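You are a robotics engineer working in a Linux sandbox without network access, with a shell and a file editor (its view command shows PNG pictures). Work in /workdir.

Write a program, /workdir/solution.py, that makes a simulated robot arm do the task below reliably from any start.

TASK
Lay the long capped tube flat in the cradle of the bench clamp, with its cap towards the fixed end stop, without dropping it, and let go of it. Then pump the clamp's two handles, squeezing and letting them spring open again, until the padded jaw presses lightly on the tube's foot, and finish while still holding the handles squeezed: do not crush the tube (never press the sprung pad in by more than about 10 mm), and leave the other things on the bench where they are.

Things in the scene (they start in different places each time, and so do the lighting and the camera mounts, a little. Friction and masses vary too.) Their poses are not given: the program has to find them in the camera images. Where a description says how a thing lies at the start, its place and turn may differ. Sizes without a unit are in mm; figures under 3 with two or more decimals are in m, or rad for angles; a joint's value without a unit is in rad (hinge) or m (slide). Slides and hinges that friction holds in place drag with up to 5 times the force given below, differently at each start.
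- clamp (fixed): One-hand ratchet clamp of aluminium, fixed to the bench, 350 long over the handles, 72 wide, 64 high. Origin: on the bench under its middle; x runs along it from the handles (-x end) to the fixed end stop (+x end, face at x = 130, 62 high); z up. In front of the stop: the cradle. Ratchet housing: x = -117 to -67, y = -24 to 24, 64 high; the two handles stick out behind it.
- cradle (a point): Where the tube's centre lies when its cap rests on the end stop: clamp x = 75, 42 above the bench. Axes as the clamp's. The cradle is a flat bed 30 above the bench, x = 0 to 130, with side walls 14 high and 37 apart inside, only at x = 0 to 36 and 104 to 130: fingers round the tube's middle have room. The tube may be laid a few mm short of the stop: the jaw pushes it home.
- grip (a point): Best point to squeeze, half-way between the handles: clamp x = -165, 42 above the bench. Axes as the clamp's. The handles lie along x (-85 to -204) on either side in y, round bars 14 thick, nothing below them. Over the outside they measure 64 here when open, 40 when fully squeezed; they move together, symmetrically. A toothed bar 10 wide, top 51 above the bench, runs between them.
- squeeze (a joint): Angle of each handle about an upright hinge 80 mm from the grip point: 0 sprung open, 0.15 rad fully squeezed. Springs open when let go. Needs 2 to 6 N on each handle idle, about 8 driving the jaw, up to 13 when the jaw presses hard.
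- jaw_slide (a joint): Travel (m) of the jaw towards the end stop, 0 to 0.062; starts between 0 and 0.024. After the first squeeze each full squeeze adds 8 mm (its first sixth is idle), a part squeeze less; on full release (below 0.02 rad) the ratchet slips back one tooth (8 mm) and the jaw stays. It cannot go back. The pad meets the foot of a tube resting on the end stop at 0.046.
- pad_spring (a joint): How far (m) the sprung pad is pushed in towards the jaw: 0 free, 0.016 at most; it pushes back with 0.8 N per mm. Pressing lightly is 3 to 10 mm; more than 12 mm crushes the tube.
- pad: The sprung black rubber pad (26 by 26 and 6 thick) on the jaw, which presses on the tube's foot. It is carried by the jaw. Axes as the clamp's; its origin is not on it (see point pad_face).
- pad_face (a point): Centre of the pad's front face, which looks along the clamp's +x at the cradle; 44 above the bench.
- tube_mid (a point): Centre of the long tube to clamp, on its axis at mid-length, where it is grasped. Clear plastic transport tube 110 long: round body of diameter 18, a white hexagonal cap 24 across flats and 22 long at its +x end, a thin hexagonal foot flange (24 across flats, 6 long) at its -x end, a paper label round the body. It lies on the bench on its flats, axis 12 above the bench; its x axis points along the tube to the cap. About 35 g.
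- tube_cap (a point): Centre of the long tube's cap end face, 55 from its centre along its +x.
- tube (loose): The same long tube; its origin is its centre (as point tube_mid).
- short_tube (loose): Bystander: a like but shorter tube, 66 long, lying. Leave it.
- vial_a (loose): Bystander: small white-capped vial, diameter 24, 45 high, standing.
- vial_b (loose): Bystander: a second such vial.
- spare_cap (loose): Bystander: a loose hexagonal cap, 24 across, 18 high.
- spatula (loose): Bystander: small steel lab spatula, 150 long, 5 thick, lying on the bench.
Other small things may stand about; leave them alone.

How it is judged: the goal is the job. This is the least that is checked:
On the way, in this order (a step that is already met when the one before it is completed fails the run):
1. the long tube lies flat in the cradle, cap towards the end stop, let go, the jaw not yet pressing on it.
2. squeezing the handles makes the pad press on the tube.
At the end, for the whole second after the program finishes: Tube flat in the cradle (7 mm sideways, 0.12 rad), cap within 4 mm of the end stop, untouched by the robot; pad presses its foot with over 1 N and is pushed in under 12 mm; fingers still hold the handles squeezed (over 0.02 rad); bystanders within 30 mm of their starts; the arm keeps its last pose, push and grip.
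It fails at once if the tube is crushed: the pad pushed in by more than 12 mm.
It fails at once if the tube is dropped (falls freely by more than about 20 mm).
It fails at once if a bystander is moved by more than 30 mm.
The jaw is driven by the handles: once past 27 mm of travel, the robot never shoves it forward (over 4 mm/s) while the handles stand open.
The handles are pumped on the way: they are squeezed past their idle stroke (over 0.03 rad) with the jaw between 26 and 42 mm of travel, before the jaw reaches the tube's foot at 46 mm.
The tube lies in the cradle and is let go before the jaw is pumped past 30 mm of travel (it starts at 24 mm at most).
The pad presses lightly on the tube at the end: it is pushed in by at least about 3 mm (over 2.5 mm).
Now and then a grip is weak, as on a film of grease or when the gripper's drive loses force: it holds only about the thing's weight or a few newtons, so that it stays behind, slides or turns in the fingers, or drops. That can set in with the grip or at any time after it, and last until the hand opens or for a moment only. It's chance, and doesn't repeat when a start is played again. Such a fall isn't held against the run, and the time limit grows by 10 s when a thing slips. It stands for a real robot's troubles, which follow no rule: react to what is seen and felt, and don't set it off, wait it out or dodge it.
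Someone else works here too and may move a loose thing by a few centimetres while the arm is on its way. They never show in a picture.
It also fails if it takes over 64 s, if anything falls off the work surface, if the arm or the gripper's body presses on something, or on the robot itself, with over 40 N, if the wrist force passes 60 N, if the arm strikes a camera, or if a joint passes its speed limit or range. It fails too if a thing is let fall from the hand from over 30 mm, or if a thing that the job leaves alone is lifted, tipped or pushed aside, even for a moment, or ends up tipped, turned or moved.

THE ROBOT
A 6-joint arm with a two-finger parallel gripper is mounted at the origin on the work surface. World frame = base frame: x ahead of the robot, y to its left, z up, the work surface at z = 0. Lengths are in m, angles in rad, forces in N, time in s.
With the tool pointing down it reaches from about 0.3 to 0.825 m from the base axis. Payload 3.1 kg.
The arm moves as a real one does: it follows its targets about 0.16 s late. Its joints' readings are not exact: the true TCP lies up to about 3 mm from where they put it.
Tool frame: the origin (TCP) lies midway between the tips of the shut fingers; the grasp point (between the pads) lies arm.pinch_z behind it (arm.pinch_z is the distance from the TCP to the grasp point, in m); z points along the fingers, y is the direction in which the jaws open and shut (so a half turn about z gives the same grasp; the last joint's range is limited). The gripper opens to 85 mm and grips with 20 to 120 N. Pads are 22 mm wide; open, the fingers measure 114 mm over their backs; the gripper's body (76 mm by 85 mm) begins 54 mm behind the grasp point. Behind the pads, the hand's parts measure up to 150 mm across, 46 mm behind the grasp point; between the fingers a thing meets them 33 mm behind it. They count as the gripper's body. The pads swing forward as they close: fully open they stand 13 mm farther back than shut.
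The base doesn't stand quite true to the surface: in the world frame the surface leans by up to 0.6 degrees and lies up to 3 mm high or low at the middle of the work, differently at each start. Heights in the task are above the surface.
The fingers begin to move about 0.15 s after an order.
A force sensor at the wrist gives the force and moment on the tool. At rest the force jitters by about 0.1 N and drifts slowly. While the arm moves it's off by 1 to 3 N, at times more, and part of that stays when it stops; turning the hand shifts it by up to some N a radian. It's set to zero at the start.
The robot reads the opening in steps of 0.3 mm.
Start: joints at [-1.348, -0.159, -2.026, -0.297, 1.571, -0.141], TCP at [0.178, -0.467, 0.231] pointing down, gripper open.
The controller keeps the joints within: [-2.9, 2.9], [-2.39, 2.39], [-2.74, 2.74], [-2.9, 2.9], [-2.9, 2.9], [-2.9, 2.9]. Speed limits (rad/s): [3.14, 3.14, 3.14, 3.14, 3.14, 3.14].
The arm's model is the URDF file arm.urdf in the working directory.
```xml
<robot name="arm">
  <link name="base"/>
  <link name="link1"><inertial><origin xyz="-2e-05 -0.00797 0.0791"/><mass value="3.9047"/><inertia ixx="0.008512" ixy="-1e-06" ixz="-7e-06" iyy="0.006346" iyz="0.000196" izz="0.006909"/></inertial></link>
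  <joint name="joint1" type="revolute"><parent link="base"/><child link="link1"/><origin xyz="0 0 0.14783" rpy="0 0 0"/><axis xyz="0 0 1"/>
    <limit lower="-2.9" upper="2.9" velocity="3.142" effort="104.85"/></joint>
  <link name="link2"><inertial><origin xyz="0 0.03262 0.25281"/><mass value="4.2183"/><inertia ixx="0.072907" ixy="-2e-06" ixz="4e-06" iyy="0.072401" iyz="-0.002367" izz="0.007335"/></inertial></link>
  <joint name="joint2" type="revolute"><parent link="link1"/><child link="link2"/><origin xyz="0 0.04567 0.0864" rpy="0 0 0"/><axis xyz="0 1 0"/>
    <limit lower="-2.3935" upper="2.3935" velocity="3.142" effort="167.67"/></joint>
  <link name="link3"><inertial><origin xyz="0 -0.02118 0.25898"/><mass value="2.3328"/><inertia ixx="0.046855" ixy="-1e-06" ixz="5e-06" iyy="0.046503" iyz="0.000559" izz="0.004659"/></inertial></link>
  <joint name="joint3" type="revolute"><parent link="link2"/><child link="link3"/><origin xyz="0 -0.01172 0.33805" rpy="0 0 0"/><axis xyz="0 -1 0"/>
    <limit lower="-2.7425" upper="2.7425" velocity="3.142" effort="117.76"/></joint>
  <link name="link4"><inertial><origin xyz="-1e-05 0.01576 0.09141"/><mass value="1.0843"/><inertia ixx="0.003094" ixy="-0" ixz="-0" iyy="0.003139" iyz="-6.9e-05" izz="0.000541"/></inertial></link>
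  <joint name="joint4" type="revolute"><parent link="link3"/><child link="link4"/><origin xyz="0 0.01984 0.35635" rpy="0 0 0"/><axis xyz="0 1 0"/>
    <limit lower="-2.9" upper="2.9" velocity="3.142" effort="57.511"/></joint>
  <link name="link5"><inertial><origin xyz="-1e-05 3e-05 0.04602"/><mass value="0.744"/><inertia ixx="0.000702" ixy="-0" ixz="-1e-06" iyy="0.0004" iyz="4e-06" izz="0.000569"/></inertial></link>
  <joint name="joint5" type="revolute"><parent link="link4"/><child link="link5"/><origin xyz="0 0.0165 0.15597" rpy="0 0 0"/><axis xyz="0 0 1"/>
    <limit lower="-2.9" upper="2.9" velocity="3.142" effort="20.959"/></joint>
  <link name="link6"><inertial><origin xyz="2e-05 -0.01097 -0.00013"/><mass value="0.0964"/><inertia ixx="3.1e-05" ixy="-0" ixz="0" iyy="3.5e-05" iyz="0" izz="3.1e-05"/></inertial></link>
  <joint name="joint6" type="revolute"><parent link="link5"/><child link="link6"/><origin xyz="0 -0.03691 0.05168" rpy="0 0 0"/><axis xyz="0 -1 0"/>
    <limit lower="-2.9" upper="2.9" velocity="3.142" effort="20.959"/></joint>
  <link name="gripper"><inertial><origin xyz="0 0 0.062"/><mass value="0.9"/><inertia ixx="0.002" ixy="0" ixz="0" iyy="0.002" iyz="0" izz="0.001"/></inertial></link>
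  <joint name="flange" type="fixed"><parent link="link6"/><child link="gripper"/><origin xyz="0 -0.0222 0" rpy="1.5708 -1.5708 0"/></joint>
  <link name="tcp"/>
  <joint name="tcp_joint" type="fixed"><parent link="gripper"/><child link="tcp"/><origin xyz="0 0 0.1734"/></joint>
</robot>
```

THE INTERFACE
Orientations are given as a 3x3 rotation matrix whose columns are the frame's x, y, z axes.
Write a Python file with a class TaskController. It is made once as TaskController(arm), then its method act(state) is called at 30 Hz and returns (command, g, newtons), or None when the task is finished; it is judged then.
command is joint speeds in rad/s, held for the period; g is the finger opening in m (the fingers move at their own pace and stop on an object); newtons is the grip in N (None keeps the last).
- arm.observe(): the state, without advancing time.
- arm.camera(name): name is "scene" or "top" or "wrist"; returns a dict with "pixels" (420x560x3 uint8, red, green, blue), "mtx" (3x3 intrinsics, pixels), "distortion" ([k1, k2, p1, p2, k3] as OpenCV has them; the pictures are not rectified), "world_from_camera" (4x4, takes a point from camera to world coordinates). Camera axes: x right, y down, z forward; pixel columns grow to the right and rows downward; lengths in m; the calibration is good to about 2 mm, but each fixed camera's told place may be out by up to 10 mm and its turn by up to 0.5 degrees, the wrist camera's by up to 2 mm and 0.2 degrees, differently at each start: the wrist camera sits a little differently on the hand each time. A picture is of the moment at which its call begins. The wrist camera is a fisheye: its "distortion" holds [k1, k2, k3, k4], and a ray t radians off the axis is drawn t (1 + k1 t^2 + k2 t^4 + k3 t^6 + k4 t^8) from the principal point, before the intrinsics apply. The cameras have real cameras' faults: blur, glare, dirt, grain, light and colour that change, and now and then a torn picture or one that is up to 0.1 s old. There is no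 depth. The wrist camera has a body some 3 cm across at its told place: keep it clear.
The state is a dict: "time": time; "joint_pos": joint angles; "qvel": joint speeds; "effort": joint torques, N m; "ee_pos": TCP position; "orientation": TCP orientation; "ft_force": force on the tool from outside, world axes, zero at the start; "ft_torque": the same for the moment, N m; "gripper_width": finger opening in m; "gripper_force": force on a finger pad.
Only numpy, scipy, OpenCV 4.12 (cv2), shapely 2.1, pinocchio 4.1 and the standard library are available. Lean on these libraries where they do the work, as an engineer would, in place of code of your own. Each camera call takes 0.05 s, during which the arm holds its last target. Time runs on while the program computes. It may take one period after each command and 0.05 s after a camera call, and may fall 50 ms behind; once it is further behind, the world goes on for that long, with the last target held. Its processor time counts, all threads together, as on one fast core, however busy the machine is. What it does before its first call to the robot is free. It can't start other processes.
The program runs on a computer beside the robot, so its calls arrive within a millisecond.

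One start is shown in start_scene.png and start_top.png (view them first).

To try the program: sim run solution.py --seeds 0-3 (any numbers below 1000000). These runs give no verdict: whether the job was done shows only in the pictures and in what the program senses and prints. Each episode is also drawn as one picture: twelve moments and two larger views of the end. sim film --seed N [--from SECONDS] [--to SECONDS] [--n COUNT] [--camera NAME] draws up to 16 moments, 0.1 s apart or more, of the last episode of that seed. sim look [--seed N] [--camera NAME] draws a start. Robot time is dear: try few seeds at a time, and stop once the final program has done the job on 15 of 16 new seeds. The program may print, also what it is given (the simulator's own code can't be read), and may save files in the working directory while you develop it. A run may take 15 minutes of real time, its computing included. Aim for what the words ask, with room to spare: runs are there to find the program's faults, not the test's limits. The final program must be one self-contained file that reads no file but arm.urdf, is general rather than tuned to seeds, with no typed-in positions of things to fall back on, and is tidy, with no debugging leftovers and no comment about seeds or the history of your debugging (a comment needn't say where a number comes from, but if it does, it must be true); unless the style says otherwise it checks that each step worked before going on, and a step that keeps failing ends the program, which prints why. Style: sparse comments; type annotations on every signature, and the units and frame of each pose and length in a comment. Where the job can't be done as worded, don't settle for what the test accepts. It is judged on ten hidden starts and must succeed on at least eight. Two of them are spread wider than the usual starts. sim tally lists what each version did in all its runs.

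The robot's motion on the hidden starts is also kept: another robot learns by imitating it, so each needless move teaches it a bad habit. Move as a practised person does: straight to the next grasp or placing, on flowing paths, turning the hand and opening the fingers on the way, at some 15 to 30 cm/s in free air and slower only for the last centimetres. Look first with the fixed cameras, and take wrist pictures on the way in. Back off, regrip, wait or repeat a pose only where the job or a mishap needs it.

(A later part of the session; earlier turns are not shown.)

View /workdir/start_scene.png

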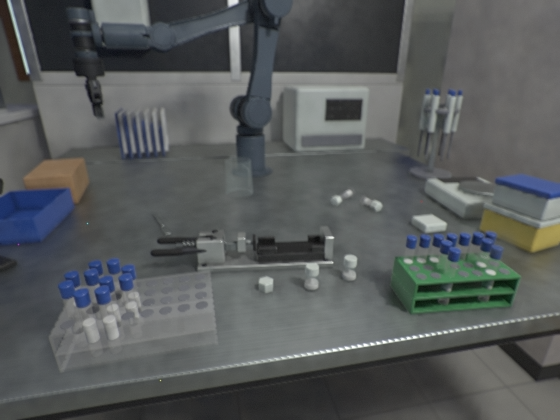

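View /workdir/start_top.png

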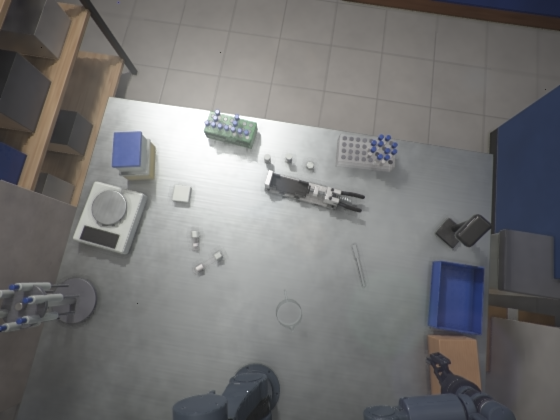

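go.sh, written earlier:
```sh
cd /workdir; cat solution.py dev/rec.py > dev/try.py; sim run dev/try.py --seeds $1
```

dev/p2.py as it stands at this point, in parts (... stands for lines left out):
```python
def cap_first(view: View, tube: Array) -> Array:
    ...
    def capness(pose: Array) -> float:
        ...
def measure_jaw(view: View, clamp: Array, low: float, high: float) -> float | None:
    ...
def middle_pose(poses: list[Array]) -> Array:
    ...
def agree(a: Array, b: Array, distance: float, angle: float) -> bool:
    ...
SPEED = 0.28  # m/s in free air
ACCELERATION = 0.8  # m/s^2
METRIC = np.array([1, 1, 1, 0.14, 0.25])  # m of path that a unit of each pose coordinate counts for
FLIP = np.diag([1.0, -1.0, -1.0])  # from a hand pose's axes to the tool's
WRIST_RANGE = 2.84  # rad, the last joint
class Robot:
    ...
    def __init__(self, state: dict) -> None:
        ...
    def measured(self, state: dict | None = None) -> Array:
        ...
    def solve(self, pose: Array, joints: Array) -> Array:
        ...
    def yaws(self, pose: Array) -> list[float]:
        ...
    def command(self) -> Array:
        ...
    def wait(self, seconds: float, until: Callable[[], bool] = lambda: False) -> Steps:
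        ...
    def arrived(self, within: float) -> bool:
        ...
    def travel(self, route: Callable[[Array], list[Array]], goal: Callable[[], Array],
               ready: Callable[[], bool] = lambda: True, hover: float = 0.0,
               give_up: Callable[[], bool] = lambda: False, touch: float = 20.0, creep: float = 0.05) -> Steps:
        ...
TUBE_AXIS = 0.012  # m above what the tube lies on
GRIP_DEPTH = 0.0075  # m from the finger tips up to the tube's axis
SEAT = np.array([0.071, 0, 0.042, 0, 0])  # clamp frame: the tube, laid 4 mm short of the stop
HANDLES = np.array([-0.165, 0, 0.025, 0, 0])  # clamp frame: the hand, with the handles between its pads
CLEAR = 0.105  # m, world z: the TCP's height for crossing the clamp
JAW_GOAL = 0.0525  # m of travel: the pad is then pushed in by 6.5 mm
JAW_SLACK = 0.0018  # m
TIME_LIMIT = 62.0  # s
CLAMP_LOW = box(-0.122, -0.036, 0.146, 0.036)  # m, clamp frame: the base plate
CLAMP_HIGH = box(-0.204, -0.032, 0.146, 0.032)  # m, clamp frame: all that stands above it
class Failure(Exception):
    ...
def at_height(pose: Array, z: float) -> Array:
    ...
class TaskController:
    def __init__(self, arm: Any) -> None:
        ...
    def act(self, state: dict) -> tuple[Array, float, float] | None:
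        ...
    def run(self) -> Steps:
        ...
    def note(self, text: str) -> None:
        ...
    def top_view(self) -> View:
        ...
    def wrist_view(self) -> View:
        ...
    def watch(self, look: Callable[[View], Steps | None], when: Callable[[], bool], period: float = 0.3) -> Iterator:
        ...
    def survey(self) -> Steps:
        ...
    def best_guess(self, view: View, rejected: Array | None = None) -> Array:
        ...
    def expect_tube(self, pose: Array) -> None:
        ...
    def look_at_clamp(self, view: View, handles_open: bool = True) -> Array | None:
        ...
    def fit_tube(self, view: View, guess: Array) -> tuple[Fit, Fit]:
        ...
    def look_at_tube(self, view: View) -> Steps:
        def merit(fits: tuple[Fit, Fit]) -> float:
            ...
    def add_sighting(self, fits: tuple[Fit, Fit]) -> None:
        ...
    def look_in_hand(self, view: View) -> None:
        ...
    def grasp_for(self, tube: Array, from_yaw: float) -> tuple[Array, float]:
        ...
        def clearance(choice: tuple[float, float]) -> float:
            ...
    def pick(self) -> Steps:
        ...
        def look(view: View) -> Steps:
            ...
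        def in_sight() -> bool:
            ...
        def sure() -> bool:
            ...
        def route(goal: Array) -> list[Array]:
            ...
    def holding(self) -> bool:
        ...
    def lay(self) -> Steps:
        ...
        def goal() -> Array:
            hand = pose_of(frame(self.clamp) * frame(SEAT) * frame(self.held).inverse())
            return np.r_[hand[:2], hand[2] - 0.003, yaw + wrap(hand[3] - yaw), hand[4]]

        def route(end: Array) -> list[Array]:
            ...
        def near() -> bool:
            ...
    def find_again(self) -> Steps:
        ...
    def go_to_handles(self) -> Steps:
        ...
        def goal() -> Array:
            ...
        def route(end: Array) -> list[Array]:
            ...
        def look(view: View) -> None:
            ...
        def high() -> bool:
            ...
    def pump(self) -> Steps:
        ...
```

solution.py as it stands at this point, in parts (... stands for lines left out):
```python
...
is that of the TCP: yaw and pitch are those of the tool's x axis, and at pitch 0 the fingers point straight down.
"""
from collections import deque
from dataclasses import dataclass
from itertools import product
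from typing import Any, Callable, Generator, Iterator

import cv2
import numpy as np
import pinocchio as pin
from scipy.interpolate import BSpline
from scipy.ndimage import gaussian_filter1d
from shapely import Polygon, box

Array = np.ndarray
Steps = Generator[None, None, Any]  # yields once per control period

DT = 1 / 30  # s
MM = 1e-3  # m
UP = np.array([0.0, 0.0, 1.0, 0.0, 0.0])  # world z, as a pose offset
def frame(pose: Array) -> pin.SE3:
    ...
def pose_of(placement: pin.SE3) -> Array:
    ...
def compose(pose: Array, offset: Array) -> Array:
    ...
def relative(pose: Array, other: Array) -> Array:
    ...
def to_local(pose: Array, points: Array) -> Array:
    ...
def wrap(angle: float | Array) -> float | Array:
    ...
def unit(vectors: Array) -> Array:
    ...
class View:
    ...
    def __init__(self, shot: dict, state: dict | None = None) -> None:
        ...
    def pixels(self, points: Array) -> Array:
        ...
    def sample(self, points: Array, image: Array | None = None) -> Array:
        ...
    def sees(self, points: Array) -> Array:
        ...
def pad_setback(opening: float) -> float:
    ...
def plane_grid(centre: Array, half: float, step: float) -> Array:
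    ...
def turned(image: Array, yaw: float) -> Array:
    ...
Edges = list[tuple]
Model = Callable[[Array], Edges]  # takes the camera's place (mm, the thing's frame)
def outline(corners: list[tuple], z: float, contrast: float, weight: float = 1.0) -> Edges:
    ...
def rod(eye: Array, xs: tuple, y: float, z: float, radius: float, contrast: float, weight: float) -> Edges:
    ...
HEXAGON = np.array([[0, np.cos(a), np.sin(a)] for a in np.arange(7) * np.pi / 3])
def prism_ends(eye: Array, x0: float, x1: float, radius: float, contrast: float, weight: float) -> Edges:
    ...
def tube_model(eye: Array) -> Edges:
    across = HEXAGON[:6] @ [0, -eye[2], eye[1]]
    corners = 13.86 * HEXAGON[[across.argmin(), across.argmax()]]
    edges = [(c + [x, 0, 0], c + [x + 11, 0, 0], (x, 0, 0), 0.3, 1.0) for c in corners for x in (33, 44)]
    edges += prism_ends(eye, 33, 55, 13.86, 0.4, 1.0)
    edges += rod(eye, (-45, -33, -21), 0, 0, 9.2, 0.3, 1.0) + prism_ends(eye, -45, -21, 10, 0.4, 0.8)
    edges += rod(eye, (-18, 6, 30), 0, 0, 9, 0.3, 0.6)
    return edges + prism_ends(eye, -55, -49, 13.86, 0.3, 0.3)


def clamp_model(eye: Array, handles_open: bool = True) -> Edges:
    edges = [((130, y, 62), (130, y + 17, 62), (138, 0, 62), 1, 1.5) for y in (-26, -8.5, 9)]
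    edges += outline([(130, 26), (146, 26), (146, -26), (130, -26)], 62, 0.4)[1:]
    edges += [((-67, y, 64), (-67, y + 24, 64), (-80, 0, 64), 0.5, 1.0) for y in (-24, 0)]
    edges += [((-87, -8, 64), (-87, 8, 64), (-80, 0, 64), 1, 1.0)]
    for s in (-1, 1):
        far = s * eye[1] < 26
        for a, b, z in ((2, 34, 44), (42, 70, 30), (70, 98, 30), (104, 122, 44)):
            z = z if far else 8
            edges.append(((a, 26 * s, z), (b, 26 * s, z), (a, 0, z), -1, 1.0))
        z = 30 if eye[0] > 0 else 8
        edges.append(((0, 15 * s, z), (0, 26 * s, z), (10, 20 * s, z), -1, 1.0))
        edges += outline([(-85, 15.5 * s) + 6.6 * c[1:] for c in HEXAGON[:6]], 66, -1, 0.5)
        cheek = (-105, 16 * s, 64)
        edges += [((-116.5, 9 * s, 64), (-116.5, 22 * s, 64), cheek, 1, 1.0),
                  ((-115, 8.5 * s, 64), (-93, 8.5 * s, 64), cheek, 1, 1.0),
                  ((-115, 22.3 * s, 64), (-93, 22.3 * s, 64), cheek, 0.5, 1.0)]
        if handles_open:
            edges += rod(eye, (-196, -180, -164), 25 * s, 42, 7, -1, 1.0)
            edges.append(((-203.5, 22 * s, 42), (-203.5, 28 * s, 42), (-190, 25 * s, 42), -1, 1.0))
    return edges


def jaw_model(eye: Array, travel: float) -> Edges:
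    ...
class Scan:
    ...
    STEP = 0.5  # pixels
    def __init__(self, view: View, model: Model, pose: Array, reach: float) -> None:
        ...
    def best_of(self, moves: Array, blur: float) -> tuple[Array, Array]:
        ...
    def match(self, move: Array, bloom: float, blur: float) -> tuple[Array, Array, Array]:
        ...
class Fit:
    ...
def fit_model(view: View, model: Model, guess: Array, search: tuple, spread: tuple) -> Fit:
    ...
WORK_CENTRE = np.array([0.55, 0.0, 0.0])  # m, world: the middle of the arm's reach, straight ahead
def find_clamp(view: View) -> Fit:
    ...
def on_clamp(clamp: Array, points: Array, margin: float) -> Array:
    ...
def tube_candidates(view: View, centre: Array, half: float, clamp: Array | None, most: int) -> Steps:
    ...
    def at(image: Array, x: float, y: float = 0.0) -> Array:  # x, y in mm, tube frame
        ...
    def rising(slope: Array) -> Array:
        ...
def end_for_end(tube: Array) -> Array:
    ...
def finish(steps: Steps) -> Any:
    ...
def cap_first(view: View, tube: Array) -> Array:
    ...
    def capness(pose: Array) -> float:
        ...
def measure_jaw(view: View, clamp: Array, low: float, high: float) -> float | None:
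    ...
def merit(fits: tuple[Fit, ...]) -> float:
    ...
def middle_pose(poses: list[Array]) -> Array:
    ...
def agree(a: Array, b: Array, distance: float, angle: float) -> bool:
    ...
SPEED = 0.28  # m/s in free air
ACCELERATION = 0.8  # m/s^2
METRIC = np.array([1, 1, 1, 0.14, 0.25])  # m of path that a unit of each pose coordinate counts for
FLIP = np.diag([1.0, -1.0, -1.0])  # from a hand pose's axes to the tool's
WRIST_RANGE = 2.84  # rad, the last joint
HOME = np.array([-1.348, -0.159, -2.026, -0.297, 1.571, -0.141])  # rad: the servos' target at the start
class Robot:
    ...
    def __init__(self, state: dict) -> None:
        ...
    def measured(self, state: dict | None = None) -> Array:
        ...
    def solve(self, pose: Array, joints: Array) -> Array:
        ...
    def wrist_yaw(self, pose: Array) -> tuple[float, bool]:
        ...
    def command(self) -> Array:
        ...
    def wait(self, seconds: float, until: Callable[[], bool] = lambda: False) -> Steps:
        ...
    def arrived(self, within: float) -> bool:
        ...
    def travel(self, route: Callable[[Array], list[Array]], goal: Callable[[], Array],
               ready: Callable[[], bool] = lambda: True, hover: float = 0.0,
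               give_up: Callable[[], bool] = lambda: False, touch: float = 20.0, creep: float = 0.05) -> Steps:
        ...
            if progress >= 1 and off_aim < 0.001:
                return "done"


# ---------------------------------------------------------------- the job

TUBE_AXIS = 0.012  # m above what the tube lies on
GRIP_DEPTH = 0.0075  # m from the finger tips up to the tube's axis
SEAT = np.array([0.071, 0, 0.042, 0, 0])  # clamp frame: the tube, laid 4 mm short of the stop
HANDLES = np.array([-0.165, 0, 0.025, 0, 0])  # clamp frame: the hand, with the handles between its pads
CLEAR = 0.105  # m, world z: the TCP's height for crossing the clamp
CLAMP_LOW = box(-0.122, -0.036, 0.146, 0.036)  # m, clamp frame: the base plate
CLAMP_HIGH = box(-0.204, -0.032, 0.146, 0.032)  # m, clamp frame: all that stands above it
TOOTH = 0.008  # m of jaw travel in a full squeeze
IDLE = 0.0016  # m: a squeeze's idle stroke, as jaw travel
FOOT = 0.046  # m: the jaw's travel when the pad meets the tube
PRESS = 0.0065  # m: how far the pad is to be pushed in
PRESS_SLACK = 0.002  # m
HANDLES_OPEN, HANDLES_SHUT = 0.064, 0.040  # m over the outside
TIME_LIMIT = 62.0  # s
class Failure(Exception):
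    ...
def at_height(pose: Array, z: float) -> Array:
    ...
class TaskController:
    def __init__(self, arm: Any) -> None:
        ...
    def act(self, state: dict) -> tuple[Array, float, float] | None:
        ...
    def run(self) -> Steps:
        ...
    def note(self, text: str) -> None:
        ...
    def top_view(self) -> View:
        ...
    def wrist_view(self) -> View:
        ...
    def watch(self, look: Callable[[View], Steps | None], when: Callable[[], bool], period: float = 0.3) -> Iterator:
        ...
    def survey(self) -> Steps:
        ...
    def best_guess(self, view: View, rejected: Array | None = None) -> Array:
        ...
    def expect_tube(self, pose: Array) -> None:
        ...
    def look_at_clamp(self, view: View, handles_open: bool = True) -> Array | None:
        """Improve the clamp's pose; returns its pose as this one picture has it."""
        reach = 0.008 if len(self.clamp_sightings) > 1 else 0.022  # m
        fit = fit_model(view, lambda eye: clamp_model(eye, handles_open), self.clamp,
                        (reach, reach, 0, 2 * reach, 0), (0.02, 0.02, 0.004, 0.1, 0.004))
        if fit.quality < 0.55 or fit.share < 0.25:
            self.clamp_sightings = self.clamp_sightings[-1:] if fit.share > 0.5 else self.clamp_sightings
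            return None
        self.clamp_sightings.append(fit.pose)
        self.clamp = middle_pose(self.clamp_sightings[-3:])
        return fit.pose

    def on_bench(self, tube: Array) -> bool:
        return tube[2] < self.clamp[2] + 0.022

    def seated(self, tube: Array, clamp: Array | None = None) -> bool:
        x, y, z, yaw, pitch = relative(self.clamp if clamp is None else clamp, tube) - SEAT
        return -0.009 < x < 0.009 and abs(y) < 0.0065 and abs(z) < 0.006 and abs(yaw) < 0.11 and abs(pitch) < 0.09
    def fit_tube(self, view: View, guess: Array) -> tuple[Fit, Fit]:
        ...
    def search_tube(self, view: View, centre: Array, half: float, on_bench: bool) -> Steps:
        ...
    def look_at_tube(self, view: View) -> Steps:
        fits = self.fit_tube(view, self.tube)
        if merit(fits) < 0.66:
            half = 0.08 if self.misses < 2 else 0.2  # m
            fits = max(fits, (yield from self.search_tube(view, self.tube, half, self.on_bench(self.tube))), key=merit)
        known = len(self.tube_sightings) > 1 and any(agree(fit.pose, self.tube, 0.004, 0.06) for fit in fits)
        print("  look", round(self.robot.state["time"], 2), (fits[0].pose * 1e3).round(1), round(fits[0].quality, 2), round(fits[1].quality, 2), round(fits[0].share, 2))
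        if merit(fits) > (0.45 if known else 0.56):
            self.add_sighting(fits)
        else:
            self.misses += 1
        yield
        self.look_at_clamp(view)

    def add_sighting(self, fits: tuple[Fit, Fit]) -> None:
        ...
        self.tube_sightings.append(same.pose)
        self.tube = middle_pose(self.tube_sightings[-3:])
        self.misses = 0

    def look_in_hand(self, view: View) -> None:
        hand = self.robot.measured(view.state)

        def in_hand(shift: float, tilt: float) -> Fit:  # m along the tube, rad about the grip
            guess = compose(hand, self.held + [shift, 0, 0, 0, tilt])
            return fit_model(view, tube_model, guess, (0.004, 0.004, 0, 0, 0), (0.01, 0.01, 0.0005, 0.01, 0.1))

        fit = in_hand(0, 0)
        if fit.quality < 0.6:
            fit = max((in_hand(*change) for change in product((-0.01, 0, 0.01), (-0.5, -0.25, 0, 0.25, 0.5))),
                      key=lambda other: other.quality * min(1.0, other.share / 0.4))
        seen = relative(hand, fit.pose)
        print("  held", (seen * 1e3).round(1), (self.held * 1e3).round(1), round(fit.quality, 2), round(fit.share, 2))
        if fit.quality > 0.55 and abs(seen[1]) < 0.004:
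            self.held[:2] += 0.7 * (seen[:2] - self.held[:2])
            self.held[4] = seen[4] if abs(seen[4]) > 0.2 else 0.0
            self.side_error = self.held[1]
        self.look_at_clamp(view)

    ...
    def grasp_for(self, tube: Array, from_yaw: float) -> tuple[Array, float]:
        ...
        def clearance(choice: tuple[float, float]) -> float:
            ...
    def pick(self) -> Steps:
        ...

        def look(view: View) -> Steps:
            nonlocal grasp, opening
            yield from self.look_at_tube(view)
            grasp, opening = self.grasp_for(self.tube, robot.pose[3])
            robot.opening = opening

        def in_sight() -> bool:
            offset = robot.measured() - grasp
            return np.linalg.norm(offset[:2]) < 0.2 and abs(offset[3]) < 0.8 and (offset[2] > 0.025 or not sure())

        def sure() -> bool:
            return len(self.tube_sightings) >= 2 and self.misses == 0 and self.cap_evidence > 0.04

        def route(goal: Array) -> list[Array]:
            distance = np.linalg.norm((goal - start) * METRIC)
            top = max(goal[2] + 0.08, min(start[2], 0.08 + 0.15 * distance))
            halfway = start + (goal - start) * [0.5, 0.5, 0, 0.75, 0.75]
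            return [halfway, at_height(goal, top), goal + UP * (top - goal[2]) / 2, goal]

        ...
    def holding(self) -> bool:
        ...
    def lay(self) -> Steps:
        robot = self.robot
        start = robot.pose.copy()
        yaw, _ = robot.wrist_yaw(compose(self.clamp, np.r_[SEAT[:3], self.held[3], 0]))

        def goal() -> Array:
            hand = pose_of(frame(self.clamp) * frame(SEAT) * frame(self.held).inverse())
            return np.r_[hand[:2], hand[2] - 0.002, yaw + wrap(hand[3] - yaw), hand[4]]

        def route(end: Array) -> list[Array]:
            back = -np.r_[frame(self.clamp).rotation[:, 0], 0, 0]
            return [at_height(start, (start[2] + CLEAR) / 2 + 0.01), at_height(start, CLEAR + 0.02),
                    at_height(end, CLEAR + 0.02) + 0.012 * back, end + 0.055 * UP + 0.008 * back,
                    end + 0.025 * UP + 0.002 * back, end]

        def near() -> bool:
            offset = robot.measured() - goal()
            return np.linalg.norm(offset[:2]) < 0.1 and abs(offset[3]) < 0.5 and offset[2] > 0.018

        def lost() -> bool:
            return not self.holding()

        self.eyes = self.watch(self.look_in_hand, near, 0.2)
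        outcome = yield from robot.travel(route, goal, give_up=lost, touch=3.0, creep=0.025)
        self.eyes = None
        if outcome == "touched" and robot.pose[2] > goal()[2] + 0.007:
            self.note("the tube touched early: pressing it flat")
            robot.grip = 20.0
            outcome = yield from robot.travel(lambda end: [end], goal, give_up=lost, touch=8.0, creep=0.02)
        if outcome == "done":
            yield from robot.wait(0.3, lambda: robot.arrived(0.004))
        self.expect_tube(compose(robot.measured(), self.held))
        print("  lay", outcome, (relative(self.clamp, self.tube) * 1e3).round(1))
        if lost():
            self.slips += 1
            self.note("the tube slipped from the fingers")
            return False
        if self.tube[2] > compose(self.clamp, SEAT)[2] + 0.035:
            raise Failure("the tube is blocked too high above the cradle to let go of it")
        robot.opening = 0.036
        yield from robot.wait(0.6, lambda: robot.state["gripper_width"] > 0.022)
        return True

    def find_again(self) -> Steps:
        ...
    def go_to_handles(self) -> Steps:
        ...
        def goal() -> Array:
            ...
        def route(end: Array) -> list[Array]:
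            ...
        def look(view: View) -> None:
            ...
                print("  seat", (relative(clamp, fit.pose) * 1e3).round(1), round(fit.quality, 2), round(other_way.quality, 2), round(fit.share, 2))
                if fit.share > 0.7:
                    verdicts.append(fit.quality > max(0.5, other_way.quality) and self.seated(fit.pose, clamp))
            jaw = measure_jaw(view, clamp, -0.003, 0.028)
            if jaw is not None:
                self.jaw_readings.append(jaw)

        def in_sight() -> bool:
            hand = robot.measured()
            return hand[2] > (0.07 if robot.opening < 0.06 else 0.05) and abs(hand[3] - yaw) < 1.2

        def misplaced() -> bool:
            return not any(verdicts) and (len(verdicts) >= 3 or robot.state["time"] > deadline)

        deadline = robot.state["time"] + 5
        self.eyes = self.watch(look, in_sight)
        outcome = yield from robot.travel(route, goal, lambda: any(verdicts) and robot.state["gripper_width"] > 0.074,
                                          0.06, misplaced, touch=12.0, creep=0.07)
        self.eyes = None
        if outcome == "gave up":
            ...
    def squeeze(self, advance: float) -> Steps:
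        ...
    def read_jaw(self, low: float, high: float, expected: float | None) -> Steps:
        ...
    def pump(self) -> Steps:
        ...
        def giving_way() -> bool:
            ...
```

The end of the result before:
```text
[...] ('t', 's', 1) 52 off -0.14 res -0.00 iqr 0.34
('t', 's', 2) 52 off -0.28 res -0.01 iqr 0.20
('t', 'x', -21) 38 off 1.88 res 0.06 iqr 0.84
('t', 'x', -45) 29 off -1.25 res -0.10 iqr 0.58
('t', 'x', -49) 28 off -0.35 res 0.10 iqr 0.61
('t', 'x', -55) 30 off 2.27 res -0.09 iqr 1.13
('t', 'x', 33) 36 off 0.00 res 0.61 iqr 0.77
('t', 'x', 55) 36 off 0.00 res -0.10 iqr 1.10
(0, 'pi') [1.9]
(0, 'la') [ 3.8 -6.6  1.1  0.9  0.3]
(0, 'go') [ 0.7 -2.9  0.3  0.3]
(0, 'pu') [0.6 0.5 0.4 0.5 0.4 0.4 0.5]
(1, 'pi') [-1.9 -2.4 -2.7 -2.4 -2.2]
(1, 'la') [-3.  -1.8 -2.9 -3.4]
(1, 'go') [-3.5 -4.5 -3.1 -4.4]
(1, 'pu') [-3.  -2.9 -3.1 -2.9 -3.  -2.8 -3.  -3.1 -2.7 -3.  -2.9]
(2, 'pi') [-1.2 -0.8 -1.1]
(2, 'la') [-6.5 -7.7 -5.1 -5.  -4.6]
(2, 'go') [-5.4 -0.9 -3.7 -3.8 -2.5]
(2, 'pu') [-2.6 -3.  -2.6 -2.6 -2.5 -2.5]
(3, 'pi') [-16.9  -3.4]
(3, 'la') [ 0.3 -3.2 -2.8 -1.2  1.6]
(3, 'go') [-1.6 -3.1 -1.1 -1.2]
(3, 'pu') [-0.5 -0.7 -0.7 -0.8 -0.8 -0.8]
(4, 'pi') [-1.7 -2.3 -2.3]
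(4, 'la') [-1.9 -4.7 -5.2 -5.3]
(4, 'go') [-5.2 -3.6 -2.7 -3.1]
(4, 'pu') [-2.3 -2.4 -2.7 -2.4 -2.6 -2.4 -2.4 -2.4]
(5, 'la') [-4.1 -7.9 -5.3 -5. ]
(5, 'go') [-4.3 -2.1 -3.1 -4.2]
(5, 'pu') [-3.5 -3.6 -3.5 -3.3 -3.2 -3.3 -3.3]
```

```bash
cd /workdir; cat > dev/ed.py <<'E'
s=open('/workdir/solution.py').read()
def rep(a,b):
    global s
    assert s.count(a)>=1,a
    s=s.replace(a,b)
def between(a,b,new):
    global s
    i=s.index(a); j=s.index(b,i) if b else len(s); s=s[:i]+new+s[j:]
def save(): open('/workdir/solution.py','w').write(s)
E
python3 - <<'E'
exec(open('dev/ed.py').read())
rep("rod(eye, (-45, -33, -21), 0, 0, 9.2, 0.3, 1.0) + prism_ends(eye, -45, -21, 10, 0.4, 0.8)","rod(eye, (-43.8, -32, -19.5), 0, 0, 9.1, 0.3, 1.0) + prism_ends(eye, -43.8, -19.5, 10, 0.4, 0.8)")
rep("(-18, 6, 30)","(-17, 6, 30)")
rep("outline([(130, 26), (146, 26), (146, -26), (130, -26)]","outline([(130, 26.3), (146, 26.3), (146, -26.3), (130, -26.3)]")
between("            z = z if far else 8","        edges += outline([(-85",'''            z = z if far else 11
            edges.append(((a, 26.4 * s, z), (b, 26.4 * s, z), (a, 0, z), -1, 1.0))
        if eye[0] < 0:
            edges.append(((0, 15 * s, 11), (0, 26 * s, 11), (10, 20 * s, 11), -1, 0.5))
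''')
between("        edges += [((-116.5","        if handles_open","""        edges += [((-115, 9 * s, 64), (-115, 22 * s, 64), cheek, 1, 1.0),
                  ((-115, 8.8 * s, 64), (-93, 8.8 * s, 64), cheek, 1, 1.0),
                  ((-115, 21.8 * s, 64), (-93, 21.8 * s, 64), cheek, 0.5, 1.0)]
""")
rep("-203.5","-204")
between("        reach = 0.008 if len","    def on_bench",'''        def model(eye: Array) -> Edges:
            return clamp_model(eye, handles_open)

        reach = 0.008 if len(self.clamp_sightings) > 1 else 0.022  # m
        guess = np.r_[self.clamp[:4], 0]
        shown = Scan(view, model, guess, 1).share
        if shown < 0.2:
            return None
        rise = 0.005 if shown > 0.55 else 0.0005  # m: a part of the clamp says little about its distance
        fit = fit_model(view, model, guess, (reach, reach, 0, 2 * reach, 0), (0.02, 0.02, rise, 0.1, 0.003))
        if fit.quality < 0.55 or fit.share < 0.2:
            self.clamp_sightings = self.clamp_sightings[-1:]
            return None
        self.clamp_sightings.append(fit.pose)
        self.clamp = middle_pose(self.clamp_sightings[-3:])
        return fit.pose

''')
between("        def in_hand(shift","        self.look_at_clamp(view)\n\n    # -------- the tube",'''        fit = fit_model(view, tube_model, compose(hand, self.held), (0.008, 0.008, 0, 0, 0),
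                        (0.01, 0.01, 0.0005, 0.01, 0.002))
        seen = relative(hand, fit.pose)
        print("  held", (seen * 1e3).round(1), round(fit.quality, 2), round(fit.share, 2), round(fit_model.bloom, 1))
        if fit.quality > 0.55 and abs(seen[1]) < 0.004:
            self.held[:2] += 0.7 * (seen[:2] - self.held[:2])
            self.side_error = self.held[1]
''')
rep("        hand = self.robot.measured(view.state)\n\n","        hand = self.robot.measured(view.state)\n")
rep("GRIP_DEPTH = 0.0075","GRIP_DEPTH = 0.008")
rep("hand[2] - 0.002, yaw","hand[2] - 0.003, yaw")
rep("touch=3.0, creep=0.025","touch=3.5, creep=0.025")
rep("goal()[2] + 0.007","goal()[2] + 0.009")
rep("touch=8.0, creep=0.02","touch=10.0, creep=0.02")
between("        def in_sight() -> bool:\n            offset = robot.measured() - grasp","        def sure",'''        def in_sight() -> bool:
            hand = robot.measured()
            x, y, z, _, _ = relative(hand, grasp)  # m, hand frame
            before_fingers = x > 0.03 + 0.25 * z or np.hypot(x, y) < 0.04
            return (before_fingers and np.hypot(x, y) < 0.2 and abs(hand[3] - grasp[3]) < 0.6
                    and (z < -0.025 or not sure()))

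''')
rep("import cv2\nimport numpy as np\n","import cv2\nimport numpy as np\nnp.set_printoptions(suppress=True)\n")
save()
E
python3 dev/cal.py 1 | grep -v "^(" | cut -c1-9,45- | grep -v lay| head -64;  sh dev/go.sh 6-11
```

```text
--- 0
pick h206 s0.98 b0.2 T [-1.6  2.  14.9  7.3 -2.8] q0.58 b-0.1
pick h196 s0.51 b0.1 T [-1.3  1.6 14.2 -8.  -2.8] q0.65 b-0.1
pick h180 s0.38 b-0.0 T [-0.7  1.4 11.2 -5.5 -2.8] q0.71 b0.1
pick h146 s0.26 b-0.0 T [-0.5  0.6 13.  -6.5 -2.8] q0.71 b0.0
pick h 83 s0.02 b0.2 T [-0.  -0.  14.9 -3.  -2.8] q0.75 b0.2
pick h 35 s0.00 b0.2 T [ 0.2 -0.4 14.5  4.9 -2.8] q0.84 b0.3
go_t h 703 b-0.2 S [69.3 -3.2 42.4 10.5  0. ] q0.72 b0.2
go_t h107 s0.43 b-0.3 S [74.6 -2.9 39.7 10.5  0.1] q0.75 b0.4
go_t h105 s0.76 b0.1 S [75.9 -3.1 39.6  9.2  0.1] q0.82 b0.2
go_t h 90 s1.00 b0.1 S [79.1 -2.8 38.2 12.1  0. ] q0.87 b0.3
--- 1
pick h201 s1.00 b-0.1 T [-0.1  2.3 12.1  0.1 -1. ] q0.75 b-0.1
pick h192 s1.00 b-0.0 T [-0.4  3.   7.9 -1.9 -1. ] q0.68 b-0.0
pick h176 s1.00 b0.0 T [-0.1  1.2 11.3 -3.2 -1. ] q0.64 b-0.2
pick h143 s1.00 b-0.0 T [ 0.2  0.3 12.1  0.3 -1. ] q0.63 b-0.2
pick h 89 s1.00 b-0.1 T [ 0.2 -0.  11.8 -1.  -1. ] q0.63 b-0.2
pick h 38 s1.00 b0.1 T [-1.  -0.6  9.7 -6.7 -1. ] q0.51 b-0.4
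pick h 11 s1.00 b-0.1 T [-0.5 -0.5 11.1 -1.6 -1. ] q0.54 b-0.0
pick h  9 s1.00 b-0.1 T [ 0.4 -0.8 13.2  8.  -1. ] q0.69 b-0.0
go_t h 75 s0.33 b-0.2 S [72.7  1.3 51.1 -6.   0.2] q0.84 b-0.2
go_t h104 s0.43 b-0.1 S [ 72.9   2.1  38.  -10.    0.1] q0.84 b0.4
go_t h109 s0.86 b-0.1 S [74.2  1.8 40.2 -7.8  0. ] q0.85 b0.2
go_t h 85 s1.00 b0.0 S [77.2  2.  39.5 -8.1 -0. ] q0.87 b0.3
--- 2
pick h201 s1.00 b0.2 T [  3.6  -2.3  -3.4 -64.8  -0.7] q0.29 b0.4
pick h190 s1.00 b0.2 T [  1.2   4.4  10.9 -35.7  -0.7] q0.29 b0.1
pick h170 s1.00 b0.1 T [ 0.3  0.6  6.  -1.8 -0.7] q0.79 b-0.1
pick h138q0.82 s0.75 b0.2 T [ 0.1 -0.2  5.8 -0.1 -0.8] q0.81 b-0.0
pick h 93 s0.54 b0.3 T [ 0.1 -0.4  8.7  0.6 -0.8] q0.70 b-0.1
pick h 42 s0.41 b0.6 T [ 0.1 -0.1 10.1 -2.7 -0.9] q0.70 b-0.0
go_t h 72 s0.28 b-0.3 S [64.9 -0.6 39.4 -1.9 -0. ] q0.95 b0.3
go_t h 99 s0.38 b-0.2 S [66.  -0.9 41.6  3.7 -0. ] q0.89 b0.1
go_t h103 s0.76 b0.0 S [66.4 -0.9 42.   1.6 -0. ] q0.88 b0.0
go_t h 98 s1.00 b-0.1 S [67.4 -0.8 42.   3.7 -0.1] q0.75 b-0.0
go_t h 53 s0.82 b-0.1 S [69.9 -1.1 39.4 12.  -0. ] q0.69 b0.1
--- 3
pick h211 s1.00 b0.1 T [-2.  -1.1 16.4 19.3 -0.4] q0.81 b-0.1
pick h199 s0.65 b0.1 T [-0.5  0.3 13.2  5.  -0.4] q0.86 b-0.1
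pick h185q0.78 s0.38 b-0.1 T [-0.2  0.5 11.3  2.7 -0.4] q0.83 b-0.1
pick h156q0.78 s0.33 b-0.3 T [-0.3 -0.1 13.5 -8.8 -0.4] q0.74 b-0.2
pick h105q0.78 s0.26 b0.4 T [ 0.1 -0.  13.1  0.7 -0.3] q0.79 b0.1
pick h 49 s0.21 b0.3 T [ 0.3  0.9 17.7  3.7 -0.3] q0.77 b0.2
go_t h 76 s0.33 b0.0 S [66.1 -2.4 43.4 -5.3  0. ] q0.82 b0.2
go_t h103 s0.38 b0.0 S [67.4 -2.2 39.4 -3.4  0. ] q0.79 b0.3
go_t h103 s0.76 b0.2 S [66.1 -2.4 41.9  4.2  0. ] q0.85 b0.3
go_t h 86 s1.00 b0.1 S [67.8 -2.4 41.9  2.4 -0. ] q0.86 b0.2
--- 4
pick h205 s0.88 b0.1 T [  1.8   5.2   4.5 -18.3  -0.4] q0.66 b-0.0
pick h190q0.79 s1.00 b0.0 T [  3.1   6.9  -0.3 -48.3  -0.4] q0.60 b-0.0
pick h165q0.86 s1.00 b0.1 T [  0.8   0.2  13.3 -34.4  -0.4] q0.60 b-0.1
pick h123 s1.00 b0.0 T [ 0.1  0.1 10.4 -5.4 -0.4] q0.73 b0.1
pick h 77 s1.00 b-0.0 T [ 0.1 -0.1 10.3 -4.8 -0.4] q0.71 b0.0
pick h 34 s1.00 b-0.0 T [ 0.2 -1.  11.5  8.6 -0.4] q0.55 b0.1
go_t h 73 s0.33 b-0.2 S [70.4  0.1 40.4 -4.4 -0.1] q0.83 b0.3
go_t h102 s0.38 b-0.3 S [71.2  0.  39.4 -3.1 -0. ] q0.80 b0.4
go_t h101 s0.76 b-0.1 S [71.1 -0.2 42.  -1.9 -0. ] q0.88 b0.1
go_t h 89 s1.00 b-0.0 S [72.4 -0.  41.6 -2.6 -0.1] q0.83 b0.1
--- 5
pick h209 s0.00 b0.2 T [10.  11.6 17.  -5.5  0.2] q0.76 b0.2
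pick h192 s0.00 b0.2 T [  7.8   3.8  12.2 -33.3   0.2] q0.76 b0.2
pick h168 s0.00 b0.2 T [ -2.3  -1.7  16.8 -13.    0.2] q0.60 b0.1
pick h127 s0.02 b0.2 T [-0.7  3.2  0.  39.   0.2] q0.75 b0.1
pick h 83 s0.00 b0.2 T [-0.2  0.7  5.5  1.5  0.2] q0.79 b-0.0
seed 6: ran (13.82 s, 0.43 s of it while the program computed)
  peaks (forces smoothed over 0.04 s; joint_speed as a share of its limit): {'wrist_N': 41.67, 'joint_speed': 0.3}
  printed:
      look 2.58 [542.2  38.   14.6 574.8  -0.6] 0.82 0.57 1.0
      look 2.87 [542.4  36.8  16.1 573.2  -0.9] 0.8 0.51 1.0
      look 3.15 [542.8  36.8  14.4 573.6  -0.7] 0.73 0.51 1.0
      look 3.43 [543.   36.6  15.7 568.8  -1. ] 0.66 0.59 1.0
      look 3.8 [543.3  37.2  20.  542.6  -0.8] 0.61 0.55 1.0
      look 4.0 [544.3  36.3  18.4 577.1  -1.1] 0.66 0.52 0.97
      grasp done [ 0.1  0.1  8.3 -1.2 -0.1] 0.016219 39.89289164543152 [-2.2 -0.9  0.1]
      held [ 1.8 -1.3  8.2  4.1  0.1] 0.49 0.53 -0.0
      held [ 1.6 -0.4  8.3 -1.   0. ] 0.58 0.45 0.3
      held [ 1.1 -0.5  8.3 -0.8  0. ] 0.72 0.45 0.4
      held [ 0.8 -0.5  8.3 -1.4  0.1] 0.81 0.44 0.3
      held [ 0.8 -0.5  8.3 -0.2  0.1] 0.75 0.44 0.2
      lay done [71.3 -2.9 45.3 -2.   0.4]
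      seat [70.5 -3.6 48.  18.  77. ] 0.75 0.51 0.99
      seat [71.5 -3.1 42.8 19.  52. ] 0.75 0.54 1.0
      jaw0 [0.0262]
      jaw 29.4 None [-20.  -1.  20.]
      jaw 30.0 None [-3. -1. -2.]
      jaw 38.0 38.0 [-14.  -0.  21.]
      jaw 45.8 46.0 [-10.  -1.  21.]
      jaw 54.1 53.9 [-17.  -1.  22.]
     12.5 s: done: the pad is pushed in by about 8.0 mm
    rec 6 clamp [ 697.   90.    1. 1526.   -0.]
seed 7: ran (15.76 s, 0.46 s of it while the program computed)
  peaks (forces smoothed over 0.04 s; joint_speed as a share of its limit): {'wrist_N': 29.08, 'joint_speed': 0.41}
  printed:
      look 2.76 [ 513.8 -141.3   11.5 -963.5   -0.2] 0.55 0.59 1.0
      look 2.96 [ 515.6 -156.4   11.1 2123.4    0.1] 0.7 0.59 1.0
      look 3.24 [ 516.1 -156.6   10.3 2123.3   -0.2] 0.78 0.58 0.98
      look 3.52 [ 515.8 -156.8   10.6 2119.    -0.2] 0.78 0.5 1.0
      look 3.81 [ 515.3 -156.7   11.5 2116.1   -0.1] 0.79 0.51 1.0
      look 4.09 [ 515.1 -156.7   11.5 2116.    -0.3] 0.82 0.52 0.97
      grasp done [-0.4  0.7  8.2 -2.5 -0.1] 0.016219 39.562034010887146 [-2.  -0.4 -0. ]
      held [-0.3  0.4  8.3  0.9 -0. ] 0.72 0.45 0.4
      held [ 0.   0.5  8.3 -1.1  0. ] 0.64 0.45 0.6
      held [ 0.1  0.5  8.3 -1.2  0. ] 0.87 0.45 0.7
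      held [-0.3  0.5  8.3 -0.4 -0. ] 0.96 0.45 0.4
      lay done [71.2 -3.3 44.2  0.6  0.9]
      seat [ 71.4  -3.6  43.4   1.  -23.2] 0.89 0.64 0.99
      jaw0 [0.01   0.0084 0.0074]
      jaw 13.8 None [-15.   0.  16.]
      jaw 13.8 None [-2. -0. -1.]
      jaw 21.4 21.8 [-11.  -1.  19.]
      jaw 29.4 29.6 [-11.  -3.  19.]
      jaw 37.9 37.5 [-13.   2.  21.]
      jaw 45.9 45.7 [-9. -0. 20.]
      jaw 53.8 53.8 [-14.  -1.  20.]
     14.4 s: done: the pad is pushed in by about 7.8 mm
    rec 8 clamp [ 622.  140.    1. 1469.   -1.]
seed 8: ran (14.72 s, 0.42 s of it while the program computed)
  peaks (forces smoothed over 0.04 s; joint_speed as a share of its limit): {'wrist_N': 37.74, 'joint_speed': 0.61}; upsets: ['tube was moved 16 mm at 2.9 s']
  printed:
      look 3.23 [  501.9   126.6    10.8 -1657.9    -0.1] 0.68 0.48 1.0
      look 3.42 [  502.    126.2    10.7 -1658.8    -0.3] 0.68 0.5 1.0
      look 3.71 [  501.9   126.4     9.9 -1654.7    -0.9] 0.67 0.51 1.0
      look 4.08 [  501.8   126.6     9.  -1652.3    -0.6] 0.66 0.55 0.99
      grasp done [-0.1  0.2  7.6  3.3 -0.2] 0.016550000000000002 39.32522356510162 [-1.2  0.4  0.1]
      held [ 0.7  0.6  7.7 -0.7 -0. ] 0.61 0.45 0.4
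      held [-1.2  0.2  7.6  0.5 -0. ] 0.66 0.45 0.3
      held [-0.3  0.9  7.7 -0.9 -0. ] 0.83 0.45 0.8
      held [-0.7  0.7  7.7 -0.2 -0.1] 0.94 0.45 0.7
      lay done [73.4 -3.  44.5  6.7  2.2]
      seat [73.7 -3.2 45.2 15.2 -2.6] 0.8 0.58 0.99
      jaw0 [0.0212 0.0242]
      jaw 29.9 None [-6.  4. 18.]
      jaw 29.7 None [ 1.  2. -1.]
      jaw 37.9 37.7 [-12.   1.  19.]
      jaw 45.4 45.8 [-14.   5.  15.]
      jaw 53.6 53.6 [-4.  4. 21.]
     13.4 s: done: the pad is pushed in by about 7.6 mm
    rec 7 clamp [ 666.   14.   -2. 1689.   -0.]
seed 9: ran (20.37 s, 0.5 s of it while the program computed)
  peaks (forces smoothed over 0.04 s; joint_speed as a share of its limit): {'wrist_N': 53.03, 'joint_speed': 0.64}; upsets: ['tube was moved 22 mm at 3.2 s']
  printed:
      look 3.53 [ 487.2  234.4   11.4 1627.5   -0. ] 0.43 0.45 0.91
      look 3.82 [  466.6   163.     10.2 -1639.7     0. ] 0.72 0.52 0.84
      look 4.02 [  466.6   162.9    10.9 -1639.6     0.1] 0.72 0.5 0.79
      look 4.38 [ 463.9  151.1    6.6 1560.5    0.3] 0.5 0.42 0.94
      look 4.67 [  465.1   161.4    12.6 -1713.9     0.2] 0.42 0.45 1.0
      look 5.12 [ 468.5  181.1   12.5 1550.7    0.1] 0.5 0.57 0.8
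      look 5.27 [  462.6   196.      6.9 -1617.4    -0.4] 0.54 0.43 0.77
      look 5.55 [ 462.1  187.5    8.8 1477.6   -0.1] 0.36 0.48 0.91
      look 6.0 [  456.9   199.7     9.9 -1602.3    -0.6] 0.4 0.37 0.99
      look 6.32 [  465.5   218.6    11.4 -1491.4     0.1] 0.41 0.38 0.83
      look 6.63 [ 467.6  226.9    8.1 1669.8   -0.2] 0.49 0.63 0.62
      look 6.95 [  462.5   199.2    11.7 -1620.3     0.3] 0.4 0.38 0.97
      7.0 s: no grasp: gave up
      again [  468.    162.7    11.1 -1665.8    -0.2] 0.66 0.52 1.0
      look 7.93 [  467.6   162.6    11.1 -1659.9    -0.4] 0.68 0.51 1.0
      look 8.3 [  467.7   162.7    11.  -1663.4    -0.6] 0.63 0.52 1.0
      look 8.58 [  466.4   162.     12.6 -1636.1    -0.2] 0.49 0.45 1.0
      look 8.87 [  467.    160.9    13.8 -1654.5     0.1] 0.5 0.43 0.99
      grasp done [ 0.4 -0.2  7.8  0.2 -0. ] 0.016219 39.62063670158386 [-0.8 -1.1  0.1]
      held [ 0.1 -1.1  7.8 -0.9 -0. ] 0.82 0.5 0.4
      held [ 0.7 -1.   7.8 -0.7  0. ] 0.78 0.5 0.4
      held [ 0.6 -1.1  7.8  3.3  0. ] 0.8 0.5 0.4
      held [ 0.6 -0.9  7.8  1.   0. ] 0.9 0.5 0.4
      lay done [70.3 -2.9 44.1  1.4  5.7]
      seat [ 69.9  -2.2  41.8   2.4 -10.1] 0.85 0.67 1.0
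      jaw0 [0.0206 0.0186 0.0198]
      jaw 21.8 None [-19.   3.  23.]
      jaw 21.4 None [-3.  2. -2.]
      jaw 29.2 29.4 [-9.  4. 19.]
      jaw 37.3 37.3 [-6.  3. 16.]
      jaw 45.5 45.3 [-13.   2.  19.]
      jaw 53.2 53.4 [-13.   1.  23.]
     19.0 s: done: the pad is pushed in by about 7.3 mm
    rec 9 clamp [ 580.  -90.   -1. 1689.    0.]
seed 10: ran (15.87 s, 0.38 s of it while the program computed)
  peaks (forces smoothed over 0.04 s; joint_speed as a share of its limit): {'wrist_N': 29.78, 'joint_speed': 0.62}
  printed:
      look 2.67 [  463.2   159.1    10.7 -2916.6    -0. ] 0.71 0.63 1.0
      look 3.03 [450.3 155.   13.5  55.9  -0.3] 0.45 0.6 1.0
      look 3.32 [  463.6   157.3     9.9 -2912.3    -0. ] 0.59 0.54 1.0
      look 3.6 [  463.8   156.2    10.4 -2919.     -0.1] 0.63 0.54 1.0
      look 3.8 [  466.2   157.      7.6 -2909.8    -0.3] 0.68 0.53 1.0
      look 4.08 [  464.3   154.7    13.5 -2929.2    -0.3] 0.69 0.45 1.0
      grasp done [  -0.9   -0.6    6.8 3140.1   -3.6] 0.016550000000000002 39.92550996408465 [-0.4  1.1  6.4]
      held [   -3.2     2.      6.8 -3141.4     0. ] 0.46 0.48 0.3
      held [   0.7    1.7    6.8 3140.9    0. ] 0.66 0.47 0.6
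      held [   0.5    1.6    6.8 3141.6    0. ] 0.7 0.47 0.7
      held [    0.6     1.6     6.8 -3141.1     0. ] 0.69 0.48 0.6
      held [    0.3     1.6     6.8 -3141.5     0. ] 0.7 0.48 0.6
      lay done [71.3  0.2 42.5 -2.1 -1.4]
      seat [70.5  0.9 45.1 32.7 26.6] 0.8 0.46 1.0
      jaw0 [0.0134 0.0128 0.0128]
      jaw 21.8 None [-17.   2.  24.]
      jaw 21.8 None [-1.  0. -2.]
      jaw 30.0 29.8 [-11.   7.  20.]
      jaw 37.9 37.9 [-5.  3. 16.]
      jaw 46.1 45.9 [-8.  5. 21.]
      jaw 53.8 54.0 [-8.  3. 24.]
     14.5 s: done: the pad is pushed in by about 7.9 mm
    rec 10 clamp [ 599. -104.   -2. 1438.   -0.]
seed 11: ran (15.26 s, 0.41 s of it while the program computed)
  peaks (forces smoothed over 0.04 s; joint_speed as a share of its limit): {'wrist_N': 34.29, 'joint_speed': 0.33}
  printed:
      look 1.59 [ 417.4 -161.     8.6 -156.7   -0. ] 0.78 0.6 1.0
      look 1.88 [ 418.1 -160.9    6.5 -156.2   -0.2] 0.81 0.58 1.0
      look 2.16 [ 418.2 -161.7    6.3 -160.5   -0.1] 0.79 0.52 1.0
      look 2.44 [ 422.6 -157.     1.3 -161.8   -0.1] 0.74 0.52 1.0
      look 2.73 [ 418.1 -163.1    5.5 -137.7    0.3] 0.69 0.49 1.0
      look 3.09 [ 417.6 -162.7    4.4 -144.1    0.1] 0.58 0.47 1.0
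      look 3.38 [ 419.6 -163.3    8.8 -148.8    0.2] 0.56 0.43 1.0
      look 3.66 [ 419.4 -163.1    8.8 -146.     0.1] 0.56 0.41 0.97
      grasp done [ 1.3 -0.5  9.3 -0.7 -1.7] 0.016550000000000002 39.26432132720947 [-0.6  0.6 -0.3]
      held [ 1.1 -0.9  9.4  4.8 -0.2] 0.51 0.5 0.2
      held [ 0.3 -0.9  9.3  1.1 -0.1] 0.61 0.51 0.2
      held [ 1.3 -0.7  9.5  3.1 -0.1] 0.56 0.5 0.6
      held [ 1.2 -0.8  9.3 -2.7  0. ] 0.77 0.5 0.6
      held [ 1.2 -0.7  9.3  0.   0. ] 0.88 0.5 0.6
      lay done [70.6 -2.3 43.3  1.4  4.2]
      seat [70.5 -2.7 42.8  1.1  0.6] 0.86 0.65 0.99
      jaw0 [0.007  0.0052]
      jaw 13.1 None [-14.  -1.  16.]
      jaw 13.9 None [-1.  1. -1.]
      jaw 21.5 21.9 [-8.  4. 18.]
      jaw 29.1 29.7 [-7.  4. 20.]
      jaw 37.6 37.4 [-11.   5.  19.]
      jaw 45.3 45.5 [-3.  2. 19.]
      jaw 52.6 53.4 [-5.  3. 21.]
     13.9 s: done: the pad is pushed in by about 7.0 mm
    rec 11 clamp [ 619.  -36.   -5. 1386.   -0.]
seed 6 drawn, picture: /workdir/pics/film_63_6.png
seed 7 drawn, picture: /workdir/pics/film_63_7.png
seed 8 drawn, picture: /workdir/pics/film_63_8.png
seed 9 drawn, picture: /workdir/pics/film_63_9.png
seed 10 drawn, picture: /workdir/pics/film_63_10.png
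seed 11 drawn, picture: /workdir/pics/film_63_11.png
6 run
```

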